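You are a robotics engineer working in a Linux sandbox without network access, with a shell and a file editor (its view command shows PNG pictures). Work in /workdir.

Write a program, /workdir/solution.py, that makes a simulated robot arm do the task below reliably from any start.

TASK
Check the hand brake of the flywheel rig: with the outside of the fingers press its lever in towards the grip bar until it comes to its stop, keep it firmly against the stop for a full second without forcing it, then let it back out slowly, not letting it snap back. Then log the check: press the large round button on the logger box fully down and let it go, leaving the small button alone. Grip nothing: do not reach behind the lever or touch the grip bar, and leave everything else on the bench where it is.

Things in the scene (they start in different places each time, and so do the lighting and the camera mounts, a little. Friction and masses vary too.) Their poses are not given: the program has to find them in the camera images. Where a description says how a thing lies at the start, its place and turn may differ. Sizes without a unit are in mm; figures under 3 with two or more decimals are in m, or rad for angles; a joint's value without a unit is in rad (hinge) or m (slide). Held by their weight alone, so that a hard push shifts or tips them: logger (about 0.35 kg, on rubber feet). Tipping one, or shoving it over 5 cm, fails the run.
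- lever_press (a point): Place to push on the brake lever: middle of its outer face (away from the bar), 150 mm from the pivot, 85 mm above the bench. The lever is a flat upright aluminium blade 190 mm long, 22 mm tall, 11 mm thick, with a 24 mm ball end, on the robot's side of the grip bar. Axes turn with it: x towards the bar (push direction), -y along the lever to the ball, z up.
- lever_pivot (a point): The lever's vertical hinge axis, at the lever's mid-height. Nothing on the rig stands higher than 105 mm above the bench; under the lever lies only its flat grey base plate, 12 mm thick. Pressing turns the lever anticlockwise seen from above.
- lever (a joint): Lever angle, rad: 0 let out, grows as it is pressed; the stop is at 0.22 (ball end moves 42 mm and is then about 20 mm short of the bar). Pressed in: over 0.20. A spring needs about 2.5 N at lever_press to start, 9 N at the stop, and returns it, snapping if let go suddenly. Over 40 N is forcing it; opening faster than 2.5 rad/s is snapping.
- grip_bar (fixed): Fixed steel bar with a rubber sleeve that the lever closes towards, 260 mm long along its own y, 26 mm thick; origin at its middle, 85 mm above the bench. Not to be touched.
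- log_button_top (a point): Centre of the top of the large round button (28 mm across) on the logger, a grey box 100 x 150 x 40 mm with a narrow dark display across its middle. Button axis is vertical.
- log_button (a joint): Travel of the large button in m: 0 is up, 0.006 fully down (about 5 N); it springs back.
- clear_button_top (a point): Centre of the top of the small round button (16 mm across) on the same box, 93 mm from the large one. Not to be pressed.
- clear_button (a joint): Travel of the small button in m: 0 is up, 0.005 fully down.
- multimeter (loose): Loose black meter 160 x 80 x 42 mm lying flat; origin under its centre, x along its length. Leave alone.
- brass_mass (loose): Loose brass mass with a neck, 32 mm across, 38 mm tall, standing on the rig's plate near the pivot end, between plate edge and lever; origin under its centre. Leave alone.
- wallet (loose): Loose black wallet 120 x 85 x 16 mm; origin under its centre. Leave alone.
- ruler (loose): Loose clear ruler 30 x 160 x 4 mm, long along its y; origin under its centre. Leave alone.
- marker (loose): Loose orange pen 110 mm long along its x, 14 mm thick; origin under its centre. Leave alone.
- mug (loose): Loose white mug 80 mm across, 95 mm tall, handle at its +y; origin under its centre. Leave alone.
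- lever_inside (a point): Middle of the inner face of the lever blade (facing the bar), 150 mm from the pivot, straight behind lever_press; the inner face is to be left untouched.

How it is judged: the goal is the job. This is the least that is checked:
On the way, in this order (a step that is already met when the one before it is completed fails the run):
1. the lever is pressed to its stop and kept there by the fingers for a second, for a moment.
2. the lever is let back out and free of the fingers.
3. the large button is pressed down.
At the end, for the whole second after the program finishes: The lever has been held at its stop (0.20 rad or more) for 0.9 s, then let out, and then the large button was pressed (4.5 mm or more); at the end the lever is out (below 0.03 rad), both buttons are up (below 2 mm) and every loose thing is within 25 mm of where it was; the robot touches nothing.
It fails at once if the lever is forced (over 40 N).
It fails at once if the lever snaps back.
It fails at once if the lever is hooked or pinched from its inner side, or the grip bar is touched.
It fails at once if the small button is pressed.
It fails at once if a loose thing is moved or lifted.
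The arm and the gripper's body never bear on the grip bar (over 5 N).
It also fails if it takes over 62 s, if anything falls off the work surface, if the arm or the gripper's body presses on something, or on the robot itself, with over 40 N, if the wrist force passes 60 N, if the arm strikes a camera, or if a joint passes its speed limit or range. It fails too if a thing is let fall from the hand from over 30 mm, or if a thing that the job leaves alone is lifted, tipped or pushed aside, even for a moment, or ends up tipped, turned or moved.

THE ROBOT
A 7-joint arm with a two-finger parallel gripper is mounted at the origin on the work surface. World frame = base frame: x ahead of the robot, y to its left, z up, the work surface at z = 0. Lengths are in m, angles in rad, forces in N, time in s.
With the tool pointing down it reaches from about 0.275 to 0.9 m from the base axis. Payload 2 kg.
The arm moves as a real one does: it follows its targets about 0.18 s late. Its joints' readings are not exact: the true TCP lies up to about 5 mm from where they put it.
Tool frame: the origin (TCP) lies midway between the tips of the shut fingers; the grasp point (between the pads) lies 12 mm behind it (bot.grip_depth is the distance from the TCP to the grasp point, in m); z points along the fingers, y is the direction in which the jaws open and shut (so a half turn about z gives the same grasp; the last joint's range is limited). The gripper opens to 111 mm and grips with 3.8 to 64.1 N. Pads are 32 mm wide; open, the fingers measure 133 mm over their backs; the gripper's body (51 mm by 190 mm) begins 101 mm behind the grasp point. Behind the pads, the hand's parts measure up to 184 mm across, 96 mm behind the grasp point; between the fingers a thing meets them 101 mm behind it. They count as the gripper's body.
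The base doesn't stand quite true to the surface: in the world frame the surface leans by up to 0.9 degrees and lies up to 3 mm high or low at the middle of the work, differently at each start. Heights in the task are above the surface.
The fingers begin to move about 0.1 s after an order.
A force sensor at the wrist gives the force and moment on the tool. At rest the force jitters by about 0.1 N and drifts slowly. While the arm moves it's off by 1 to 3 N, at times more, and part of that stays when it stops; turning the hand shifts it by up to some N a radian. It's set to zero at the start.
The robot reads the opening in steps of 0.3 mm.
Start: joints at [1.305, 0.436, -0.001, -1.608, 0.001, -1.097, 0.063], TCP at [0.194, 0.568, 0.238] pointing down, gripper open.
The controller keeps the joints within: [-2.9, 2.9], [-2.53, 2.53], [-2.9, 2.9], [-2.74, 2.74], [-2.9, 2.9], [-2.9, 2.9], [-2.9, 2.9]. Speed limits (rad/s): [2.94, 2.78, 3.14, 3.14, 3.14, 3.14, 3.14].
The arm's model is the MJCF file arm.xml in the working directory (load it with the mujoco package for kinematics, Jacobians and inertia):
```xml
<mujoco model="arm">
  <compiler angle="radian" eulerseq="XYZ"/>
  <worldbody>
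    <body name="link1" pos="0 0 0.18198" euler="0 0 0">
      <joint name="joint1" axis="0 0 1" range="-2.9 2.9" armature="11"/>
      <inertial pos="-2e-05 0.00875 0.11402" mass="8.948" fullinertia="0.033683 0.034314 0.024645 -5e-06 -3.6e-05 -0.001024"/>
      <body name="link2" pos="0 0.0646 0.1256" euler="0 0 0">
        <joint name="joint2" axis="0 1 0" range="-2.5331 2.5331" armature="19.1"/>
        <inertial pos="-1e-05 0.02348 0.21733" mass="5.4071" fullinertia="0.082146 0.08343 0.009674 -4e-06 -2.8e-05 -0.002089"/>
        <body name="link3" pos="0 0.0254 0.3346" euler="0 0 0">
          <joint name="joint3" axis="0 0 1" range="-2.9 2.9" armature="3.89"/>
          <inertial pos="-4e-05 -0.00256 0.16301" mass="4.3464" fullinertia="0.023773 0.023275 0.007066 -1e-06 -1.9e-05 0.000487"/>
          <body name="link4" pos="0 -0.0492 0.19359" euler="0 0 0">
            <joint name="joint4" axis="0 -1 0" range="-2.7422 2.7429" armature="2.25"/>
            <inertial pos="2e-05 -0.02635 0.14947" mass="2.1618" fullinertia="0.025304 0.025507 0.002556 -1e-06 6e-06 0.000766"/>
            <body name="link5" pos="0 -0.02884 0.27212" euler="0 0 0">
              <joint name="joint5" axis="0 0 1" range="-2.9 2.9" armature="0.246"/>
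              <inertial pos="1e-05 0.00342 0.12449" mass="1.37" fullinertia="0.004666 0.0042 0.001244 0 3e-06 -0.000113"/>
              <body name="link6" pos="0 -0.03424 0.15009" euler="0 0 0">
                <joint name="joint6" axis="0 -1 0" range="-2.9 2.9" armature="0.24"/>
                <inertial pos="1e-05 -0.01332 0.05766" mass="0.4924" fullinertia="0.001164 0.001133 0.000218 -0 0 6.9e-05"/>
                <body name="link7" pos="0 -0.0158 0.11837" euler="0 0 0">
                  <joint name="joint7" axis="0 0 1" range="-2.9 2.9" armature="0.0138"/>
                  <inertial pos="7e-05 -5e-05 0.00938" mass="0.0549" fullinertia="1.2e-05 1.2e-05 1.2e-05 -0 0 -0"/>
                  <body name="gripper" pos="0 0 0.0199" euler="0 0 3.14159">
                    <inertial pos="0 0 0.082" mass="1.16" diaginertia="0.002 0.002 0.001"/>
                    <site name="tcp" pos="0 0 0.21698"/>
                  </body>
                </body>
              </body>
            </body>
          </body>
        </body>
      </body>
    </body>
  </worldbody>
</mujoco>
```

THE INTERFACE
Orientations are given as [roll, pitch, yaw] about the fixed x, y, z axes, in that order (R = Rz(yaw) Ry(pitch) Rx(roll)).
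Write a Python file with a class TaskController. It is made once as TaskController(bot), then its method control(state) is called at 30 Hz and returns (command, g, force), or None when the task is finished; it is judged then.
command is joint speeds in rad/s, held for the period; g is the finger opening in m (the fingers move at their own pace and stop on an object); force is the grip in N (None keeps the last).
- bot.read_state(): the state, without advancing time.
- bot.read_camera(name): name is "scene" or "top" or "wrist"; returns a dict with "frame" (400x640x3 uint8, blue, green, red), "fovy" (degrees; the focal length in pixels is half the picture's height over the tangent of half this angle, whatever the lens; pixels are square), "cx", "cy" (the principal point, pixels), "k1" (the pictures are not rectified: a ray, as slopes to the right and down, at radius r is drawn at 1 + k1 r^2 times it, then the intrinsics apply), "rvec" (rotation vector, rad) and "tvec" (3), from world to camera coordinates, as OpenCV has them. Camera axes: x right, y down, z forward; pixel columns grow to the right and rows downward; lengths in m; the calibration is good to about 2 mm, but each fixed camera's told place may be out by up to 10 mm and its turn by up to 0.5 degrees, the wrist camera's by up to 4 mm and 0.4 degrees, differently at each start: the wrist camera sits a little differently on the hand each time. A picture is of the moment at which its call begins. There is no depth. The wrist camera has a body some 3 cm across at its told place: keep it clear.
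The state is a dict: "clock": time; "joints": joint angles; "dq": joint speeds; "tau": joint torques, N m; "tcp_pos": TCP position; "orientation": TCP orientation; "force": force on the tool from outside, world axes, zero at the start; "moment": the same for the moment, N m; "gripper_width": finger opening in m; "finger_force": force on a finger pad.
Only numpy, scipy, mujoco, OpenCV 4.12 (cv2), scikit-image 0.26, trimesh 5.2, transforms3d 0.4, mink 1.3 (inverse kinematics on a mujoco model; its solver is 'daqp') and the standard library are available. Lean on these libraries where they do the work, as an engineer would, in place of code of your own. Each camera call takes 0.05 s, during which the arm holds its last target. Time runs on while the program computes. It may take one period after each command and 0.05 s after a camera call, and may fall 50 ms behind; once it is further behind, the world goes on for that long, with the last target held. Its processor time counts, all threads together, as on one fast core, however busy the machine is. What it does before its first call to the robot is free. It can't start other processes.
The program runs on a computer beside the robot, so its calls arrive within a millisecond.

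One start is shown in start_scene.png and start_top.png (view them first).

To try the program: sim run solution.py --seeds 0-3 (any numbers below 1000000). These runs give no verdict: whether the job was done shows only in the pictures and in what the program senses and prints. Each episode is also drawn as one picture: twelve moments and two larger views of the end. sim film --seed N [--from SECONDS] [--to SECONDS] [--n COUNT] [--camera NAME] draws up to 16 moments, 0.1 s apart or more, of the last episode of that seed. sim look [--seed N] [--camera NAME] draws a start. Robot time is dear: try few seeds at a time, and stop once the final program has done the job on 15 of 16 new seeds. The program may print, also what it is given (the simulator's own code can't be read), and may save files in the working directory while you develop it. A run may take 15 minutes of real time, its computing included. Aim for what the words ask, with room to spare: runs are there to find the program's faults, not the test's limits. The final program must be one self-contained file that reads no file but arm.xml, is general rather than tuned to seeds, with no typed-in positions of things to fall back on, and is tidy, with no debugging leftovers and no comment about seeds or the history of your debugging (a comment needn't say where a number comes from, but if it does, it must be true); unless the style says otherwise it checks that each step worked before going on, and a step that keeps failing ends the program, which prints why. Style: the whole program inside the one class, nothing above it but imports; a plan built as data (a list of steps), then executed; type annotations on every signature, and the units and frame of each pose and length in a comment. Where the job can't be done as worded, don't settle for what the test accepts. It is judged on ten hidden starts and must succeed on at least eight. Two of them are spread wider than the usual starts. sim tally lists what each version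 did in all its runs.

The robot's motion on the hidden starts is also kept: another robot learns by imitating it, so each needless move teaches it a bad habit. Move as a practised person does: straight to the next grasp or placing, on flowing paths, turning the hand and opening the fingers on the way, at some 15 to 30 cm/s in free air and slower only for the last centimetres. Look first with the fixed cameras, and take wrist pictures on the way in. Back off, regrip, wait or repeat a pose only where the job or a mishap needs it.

View /workdir/start_scene.png

View /workdir/start_top.png

```bash
cd /workdir; ls -la; cat arm.xml | head -5; sim --help; sim run --help; sim look --help; sim film --help; nproc
```

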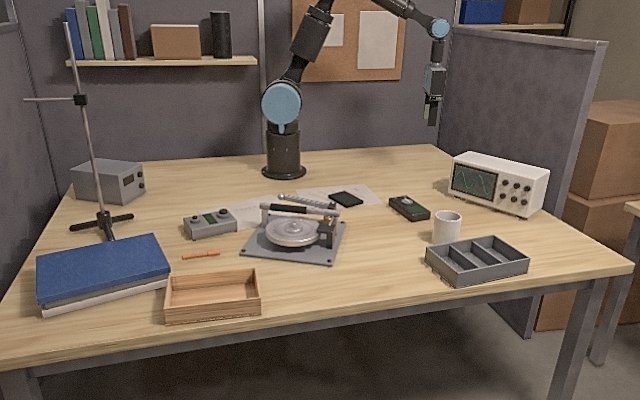

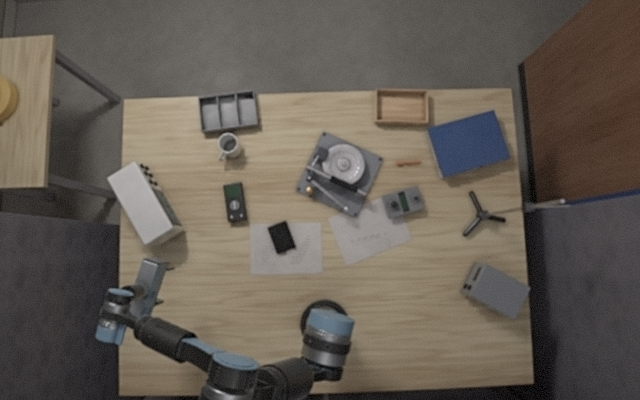

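```text
total 748
drwxr-xr-x  3 agent agent   4096 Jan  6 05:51 .
drwxr-xr-x 23 root  root    4096 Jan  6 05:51 ..
-rw-r--r--  1 agent agent   2414 Jan  1  1970 arm.xml
drwxr-xr-x  2 agent agent   4096 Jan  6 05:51 pics
-rw-r--r--  1 agent agent 387659 Jan  1  1970 start_scene.png
-rw-r--r--  1 agent agent 356710 Jan  1  1970 start_top.png
<mujoco model="arm">
  <compiler angle="radian" eulerseq="XYZ"/>
  <worldbody>
    <body name="link1" pos="0 0 0.18198" euler="0 0 0">
      <joint name="joint1" axis="0 0 1" range="-2.9 2.9" armature="11"/>
usage: sim [-h] {run,look,film,tally} ...

positional arguments:
  {run,look,film,tally}

options:
  -h, --help            show this help message and exit
usage: sim run [-h] [--seeds SEEDS] [--film] program

positional arguments:
  program

options:
  -h, --help     show this help message and exit
  --seeds SEEDS
  --film
usage: sim look [-h] [--seed SEED] [--camera CAMERA]

options:
  -h, --help       show this help message and exit
  --seed SEED
  --camera CAMERA
usage: sim film [-h] [--seed SEED] [--from START] [--to STOP] [--n N]
                [--camera CAMERA]

options:
  -h, --help       show this help message and exit
  --seed SEED
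  --from START
  --to STOP
  --n N
  --camera CAMERA
4
```

```bash
cd /workdir; for s in 0 1 2; do sim look --seed $s; done; sim look --seed 0 --camera wrist; ls -la pics; sim tally
```

```text
picture: /workdir/pics/look_1.png
picture: /workdir/pics/look_2.png
picture: /workdir/pics/look_3.png
picture: /workdir/pics/look_4.png
total 1484
drwxr-xr-x 2 agent agent   4096 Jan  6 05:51 .
drwxr-xr-x 3 agent agent   4096 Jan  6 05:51 ..
-rw-r--r-- 1 agent agent 389453 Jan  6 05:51 look_1.png
-rw-r--r-- 1 agent agent 399538 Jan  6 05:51 look_2.png
-rw-r--r-- 1 agent agent 397426 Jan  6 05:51 look_3.png
-rw-r--r-- 1 agent agent 312218 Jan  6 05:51 look_4.png
no runs yet
```

View /workdir/pics/look_1.png

View /workdir/pics/look_4.png

```bash
cd /workdir; for s in $(seq 0 23); do sim look --seed $s --camera top; done | tail -2; python -c "
import cv2,numpy as np
ims=[cv2.imread(f'pics/look_{i}.png') for i in range(5,29)]
print(ims[0].shape)
for k in range(2):
  a=[cv2.resize(i[50:330,130:510],None,fx=1.3,fy=1.3,interpolation=cv2.INTER_CUBIC) for i in ims[k*12:k*12+12]]
  cv2.imwrite(f'm{k}.png',np.vstack([np.hstack(a[r*4:r*4+4]) for r in range(3)]))
"
```

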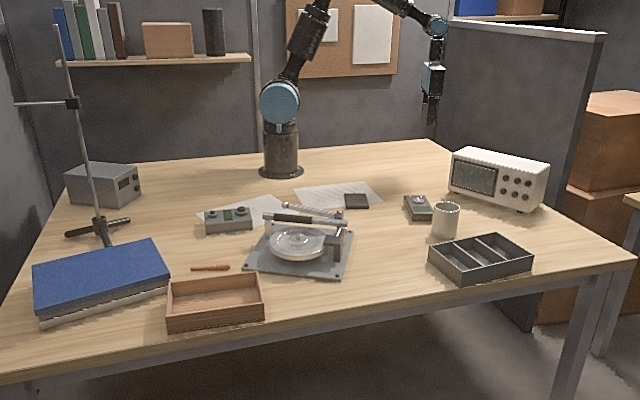

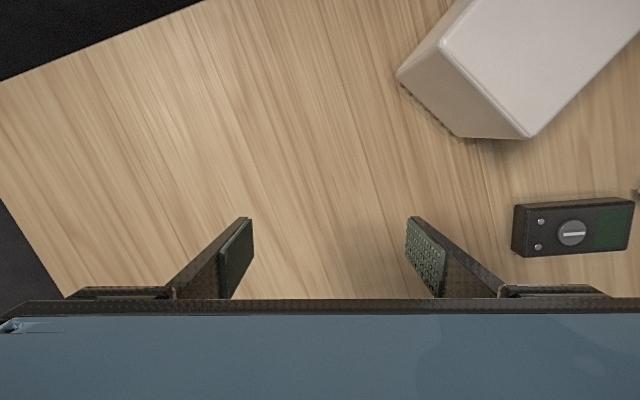

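```text
picture: /workdir/pics/look_27.png
picture: /workdir/pics/look_28.png
(400, 640, 3)
```

View /workdir/m0.png

View /workdir/m1.png

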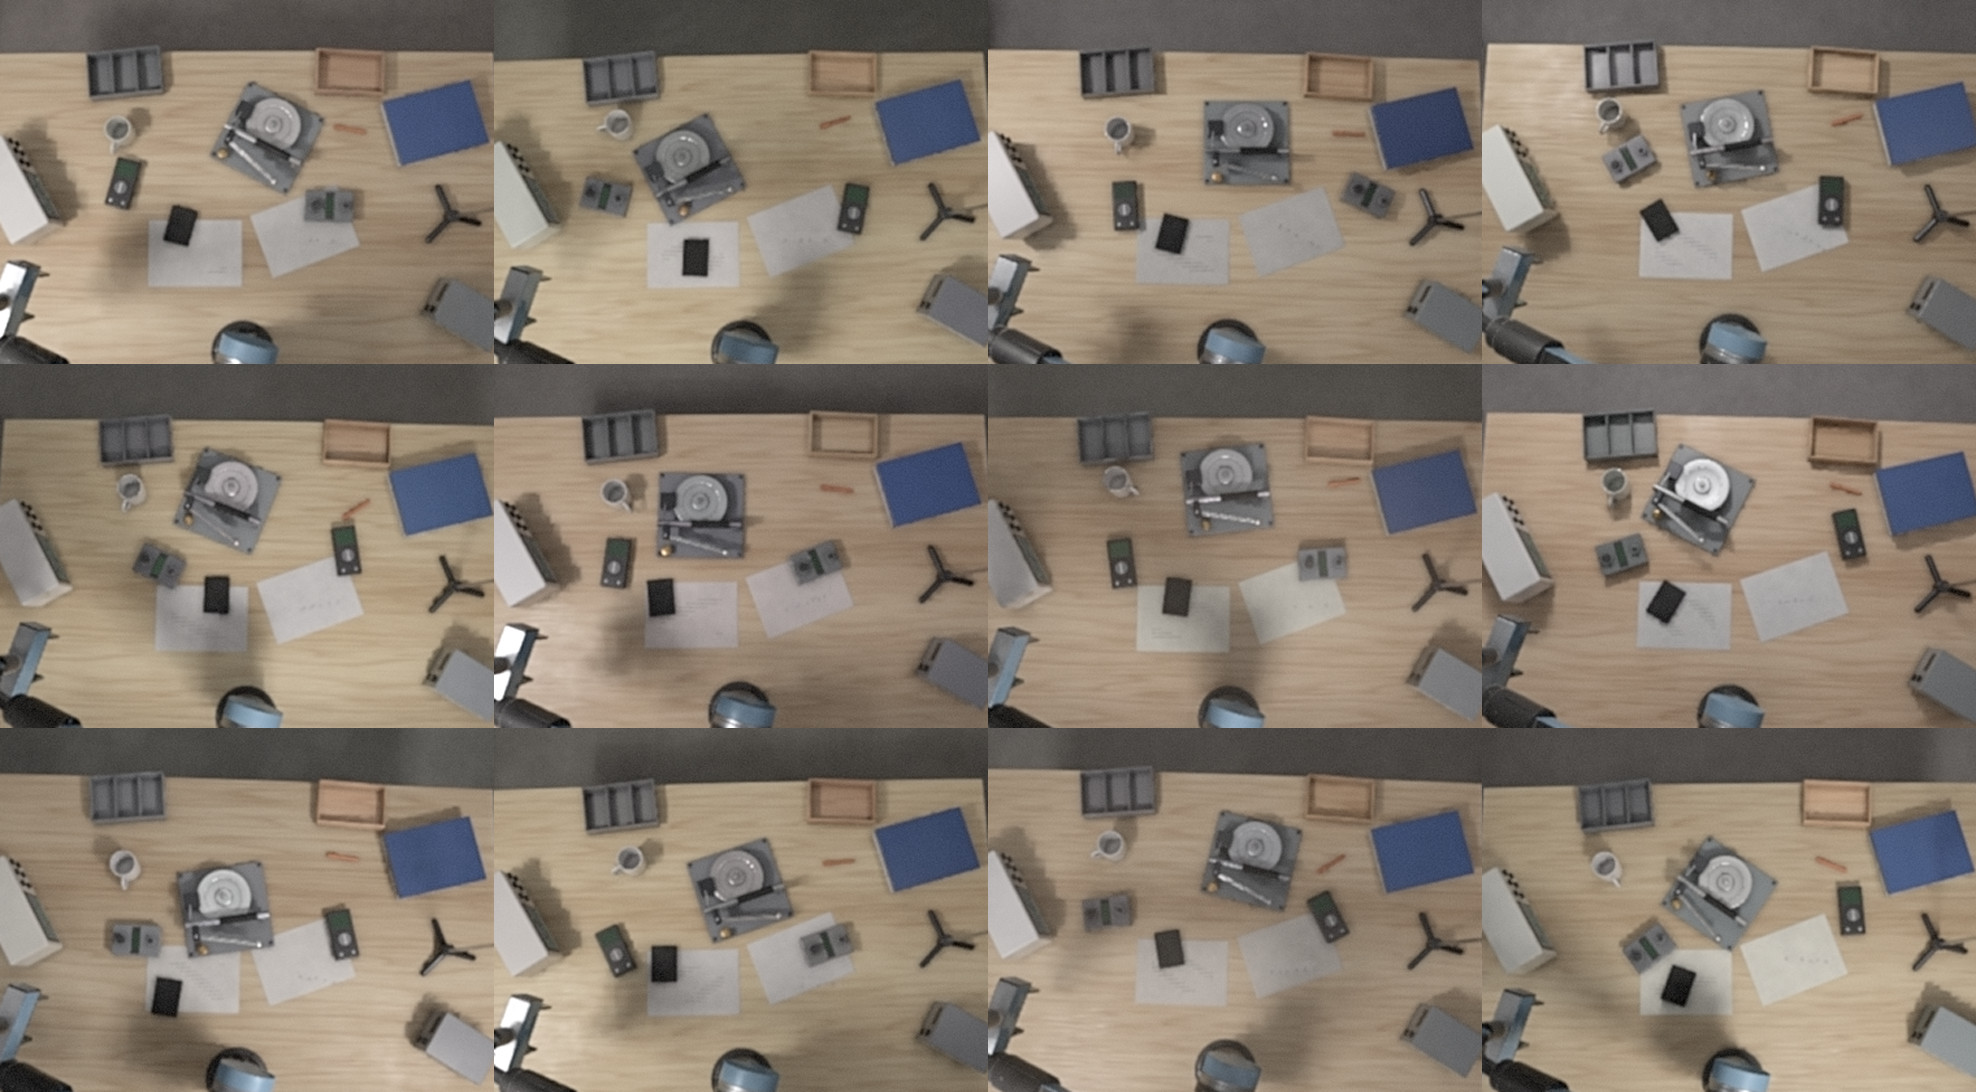

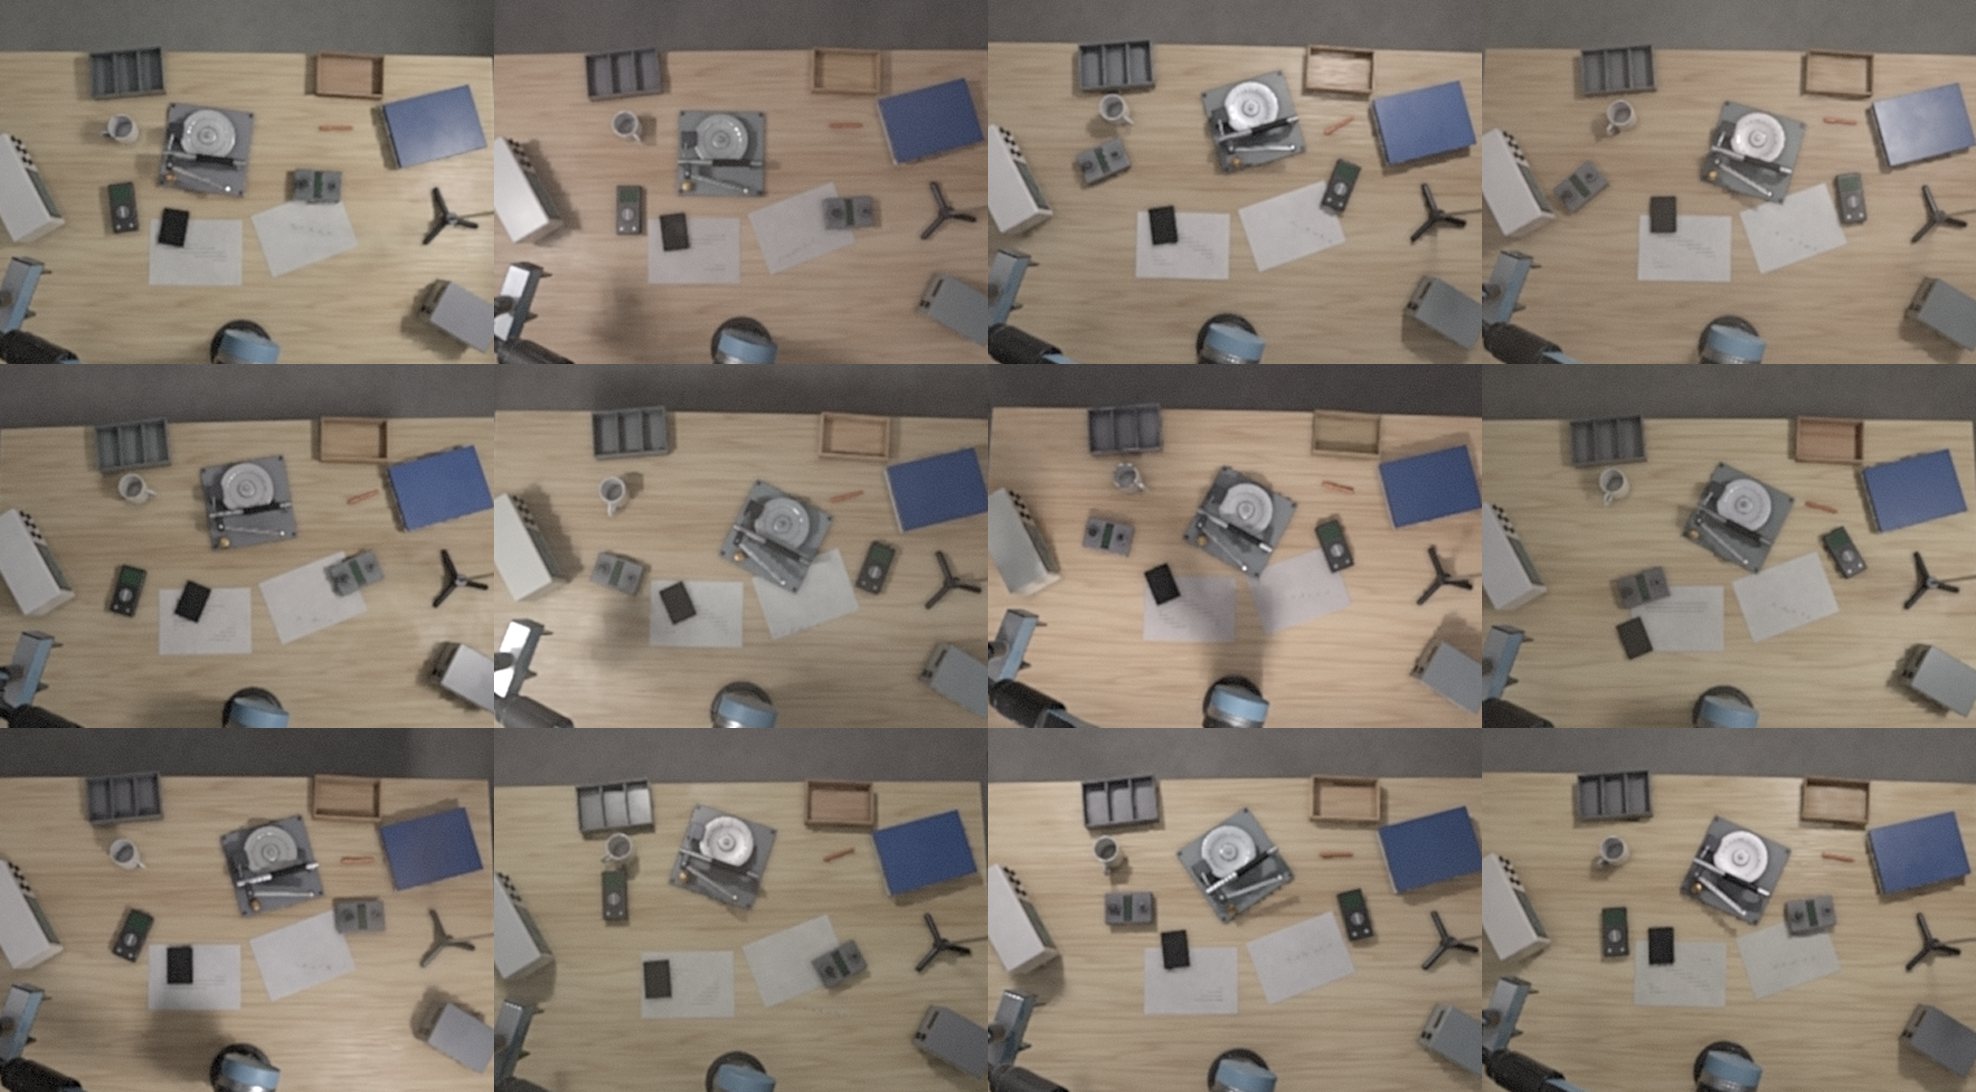

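```bash
cd /workdir; mkdir -p dev/d; cat > dev/probe.py <<'E'
import pickle, time, numpy as np
class TaskController:
    def __init__(s, bot): s.bot=bot
    def control(s, st):
        d={n:s.bot.read_camera(n) for n in ('top','scene','wrist')}
        d['state']=st
        print(st, s.bot.grip_depth)
        for n in ('top','scene','wrist'): print(n,{k:v for k,v in d[n].items() if k!='frame'})
        pickle.dump(d,open(f'dev/d/start_{time.time():.2f}.pkl','wb'))
        return None
E
time sim run dev/probe.py --seeds 0-3; ls dev/d
```

```text
seed 0: ran (1.45 s)
  peaks (forces smoothed over 0.04 s; joint_speed as a share of its limit): {'wrist_N': 0.03, 'joint_speed': 0.0}
  printed:
    {'clock': 0.0, 'joints': array([ 1.30539552e+00,  4.36296658e-01, -1.11969792e-03, -1.60899628e+00,
            7.26408103e-04, -1.09711924e+00,  6.30101933e-02]), 'dq': array([-9.84294640e-04, -2.40823558e-04, -7.00279400e-04,  3.06537037e-04,
            6.26527661e-04,  1.77979511e-04, -3.66493887e-05]), 'tau': array([-4.81040423e-02, -4.53546874e+01, -2.16277978e+00,  1.37952828e+01,
           -7.22039476e-01, -2.81966754e-02,  7.51588885e-03]), 'tcp_pos': array([0.19408329, 0.56728826, 0.23816534]), 'orientation': array([-3.14147159e+00,  8.28505902e-04,  1.24103875e+00]), 'force': array([0., 0., 0.]), 'moment': array([-0.0020491 , -0.00132544, -0.00308218]), 'finger_force': 0.0, 'gripper_width': 0.1113} 0.0115
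    top {'fovy': 50.66538051218615, 'cx': 315.32102201152287, 'cy': 195.2371556381445, 'k1': -0.06721700753685143, 'rvec': array([ 2.14971504, -2.17267018,  0.11138394]), 'tvec': array([0.00979811, 0.51525327, 1.71186595])}
    scene {'fovy': 46.84291502986264, 'cx': 316.9840841559311, 'cy': 202.9420162037524, 'k1': 0.04209812304865072, 'rvec': array([ 1.66127244,  1.25634933, -0.79828045]), 'tvec': array([-0.16121427, -0.11615294,  2.00174277])}
    wrist {'fovy': 70.59772953956154, 'cx': 322.3851636871014, 'cy': 199.3587721112712, 'k1': 0.0020230989949568926, 'rvec': array([-2.87523619,  0.47683354,  0.05593927]), 'tvec': array([0.00294201, 0.55363608, 0.57679796])}
seed 1: ran (1.45 s)
  peaks (forces smoothed over 0.04 s; joint_speed as a share of its limit): {'wrist_N': 0.02, 'joint_speed': 0.0}
  printed:
    {'clock': 0.0, 'joints': array([ 1.30541438e+00,  4.36302786e-01, -1.12801686e-03, -1.60900844e+00,
            7.37685967e-04, -1.09711668e+00,  6.29973788e-02]), 'dq': array([-6.89357351e-04, -1.24104727e-04,  1.09295630e-03,  2.51109418e-05,
            3.72612466e-04,  1.45236846e-03,  3.42419566e-04]), 'tau': array([-5.17801416e-01, -4.48049240e+01, -2.25550442e+00,  1.39233240e+01,
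           -7.44956167e-01,  1.46901356e-02,  7.35358996e-03]), 'tcp_pos': array([0.19407179, 0.56728446, 0.23815706]), 'orientation': array([-3.14146608e+00,  8.44596280e-04,  1.24105773e+00]), 'force': array([0., 0., 0.]), 'moment': array([ 0.00304152, -0.00695887,  0.00205885]), 'finger_force': 0.0, 'gripper_width': 0.1113} 0.0115
    top {'fovy': 50.66538051218615, 'cx': 315.32102201152287, 'cy': 195.2371556381445, 'k1': -0.06721700753685143, 'rvec': array([ 2.14400814, -2.18861361,  0.10810357]), 'tvec': array([0.03575922, 0.50327142, 1.73348833])}
    scene {'fovy': 46.84291502986264, 'cx': 316.9840841559311, 'cy': 202.9420162037524, 'k1': 0.04209812304865072, 'rvec': array([ 1.65386527,  1.22285971, -0.81219791]), 'tvec': array([-0.16973855, -0.11941891,  1.99679741])}
    wrist {'fovy': 70.59772953956154, 'cx': 322.3851636871014, 'cy': 199.3587721112712, 'k1': 0.0020230989949568926, 'rvec': array([-2.87521884,  0.47681658,  0.05595307]), 'tvec': array([0.0029469 , 0.55362075, 0.57680305])}
seed 2: ran (1.45 s)
  peaks (forces smoothed over 0.04 s; joint_speed as a share of its limit): {'wrist_N': 0.02, 'joint_speed': 0.0}
  printed:
    {'clock': 0.0, 'joints': array([ 1.30540776e+00,  4.36301744e-01, -1.12471989e-03, -1.60899581e+00,
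            7.18505063e-04, -1.09709299e+00,  6.30016911e-02]), 'dq': array([ 0.00055082,  0.00036525,  0.00081052, -0.00105376,  0.00032379,
            0.00062563,  0.00052997]), 'tau': array([ 6.94103650e-02, -4.54738069e+01, -2.14639579e+00,  1.37681766e+01,
           -7.12363419e-01, -3.60339889e-02, -1.37843596e-03]), 'tcp_pos': array([0.19408386, 0.56729773, 0.23816309]), 'orientation': array([-3.14147937e+00,  8.06331937e-04,  1.24105854e+00]), 'force': array([0., 0., 0.]), 'moment': array([ 0.000766  ,  0.00399626, -0.00217651]), 'finger_force': 0.0, 'gripper_width': 0.1113} 0.0115
    top {'fovy': 50.66538051218615, 'cx': 315.32102201152287, 'cy': 195.2371556381445, 'k1': -0.06721700753685143, 'rvec': array([ 2.17594637, -2.15026128,  0.13555447]), 'tvec': array([-1.12371111e-03,  5.19369427e-01,  1.73520177e+00])}
    scene {'fovy': 46.84291502986264, 'cx': 316.9840841559311, 'cy': 202.9420162037524, 'k1': 0.04209812304865072, 'rvec': array([ 1.67300553,  1.25163378, -0.82484055]), 'tvec': array([-0.14648467, -0.13495039,  2.00742242])}
    wrist {'fovy': 70.59772953956154, 'cx': 322.3851636871014, 'cy': 199.3587721112712, 'k1': 0.0020230989949568926, 'rvec': array([-2.87524133,  0.47683836,  0.0559356 ]), 'tvec': array([0.00293399, 0.55364258, 0.57679504])}
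seed 3: ran (1.45 s)
  peaks (forces smoothed over 0.04 s; joint_speed as a share of its limit): {'wrist_N': 0.04, 'joint_speed': 0.0}
  printed:
    {'clock': 0.0, 'joints': array([ 1.30538860e+00,  4.36984259e-01, -1.13745505e-03, -1.60822807e+00,
            7.22349882e-04, -1.09710480e+00,  6.30036938e-02]), 'dq': array([-3.15702745e-05,  5.00700402e-04, -5.73434509e-05, -1.78849015e-04,
           -2.99246403e-05, -7.70792612e-04,  9.94430115e-05]), 'tau': array([ 5.81379610e-01, -3.97150339e+01, -1.91238040e+00,  1.51215894e+01,
           -6.76381153e-01, -2.32138258e-02,  9.04126315e-03]), 'tcp_pos': array([0.19419729, 0.56764715, 0.23804323]), 'orientation': array([-3.14147738e+00,  7.32879489e-04,  1.24102446e+00]), 'force': array([0., 0., 0.]), 'moment': array([-0.00202427, -0.0028141 , -0.00430324]), 'finger_force': 0.0, 'gripper_width': 0.1113} 0.0115
    top {'fovy': 50.66538051218615, 'cx': 315.32102201152287, 'cy': 195.2371556381445, 'k1': -0.06721700753685143, 'rvec': array([ 2.18751579, -2.1372363 ,  0.11017705]), 'tvec': array([0.01262908, 0.4927249 , 1.73499216])}
    scene {'fovy': 46.84291502986264, 'cx': 316.9840841559311, 'cy': 202.9420162037524, 'k1': 0.04209812304865072, 'rvec': array([ 1.68288829,  1.26535489, -0.80438084]), 'tvec': array([-0.14399192, -0.15495773,  2.0083097 ])}
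    wrist {'fovy': 70.59772953956154, 'cx': 322.3851636871014, 'cy': 199.3587721112712, 'k1': 0.0020230989949568926, 'rvec': array([-2.8753289 ,  0.47687219,  0.05590451]), 'tvec': array([0.00295215, 0.55406971, 0.57671939])}
4 run
start_1799214798.14.pkl
start_1799214798.51.pkl
start_1799214798.72.pkl
start_1799214799.23.pkl

real	0m12.815s
user	0m0.040s
sys	0m0.004s
```

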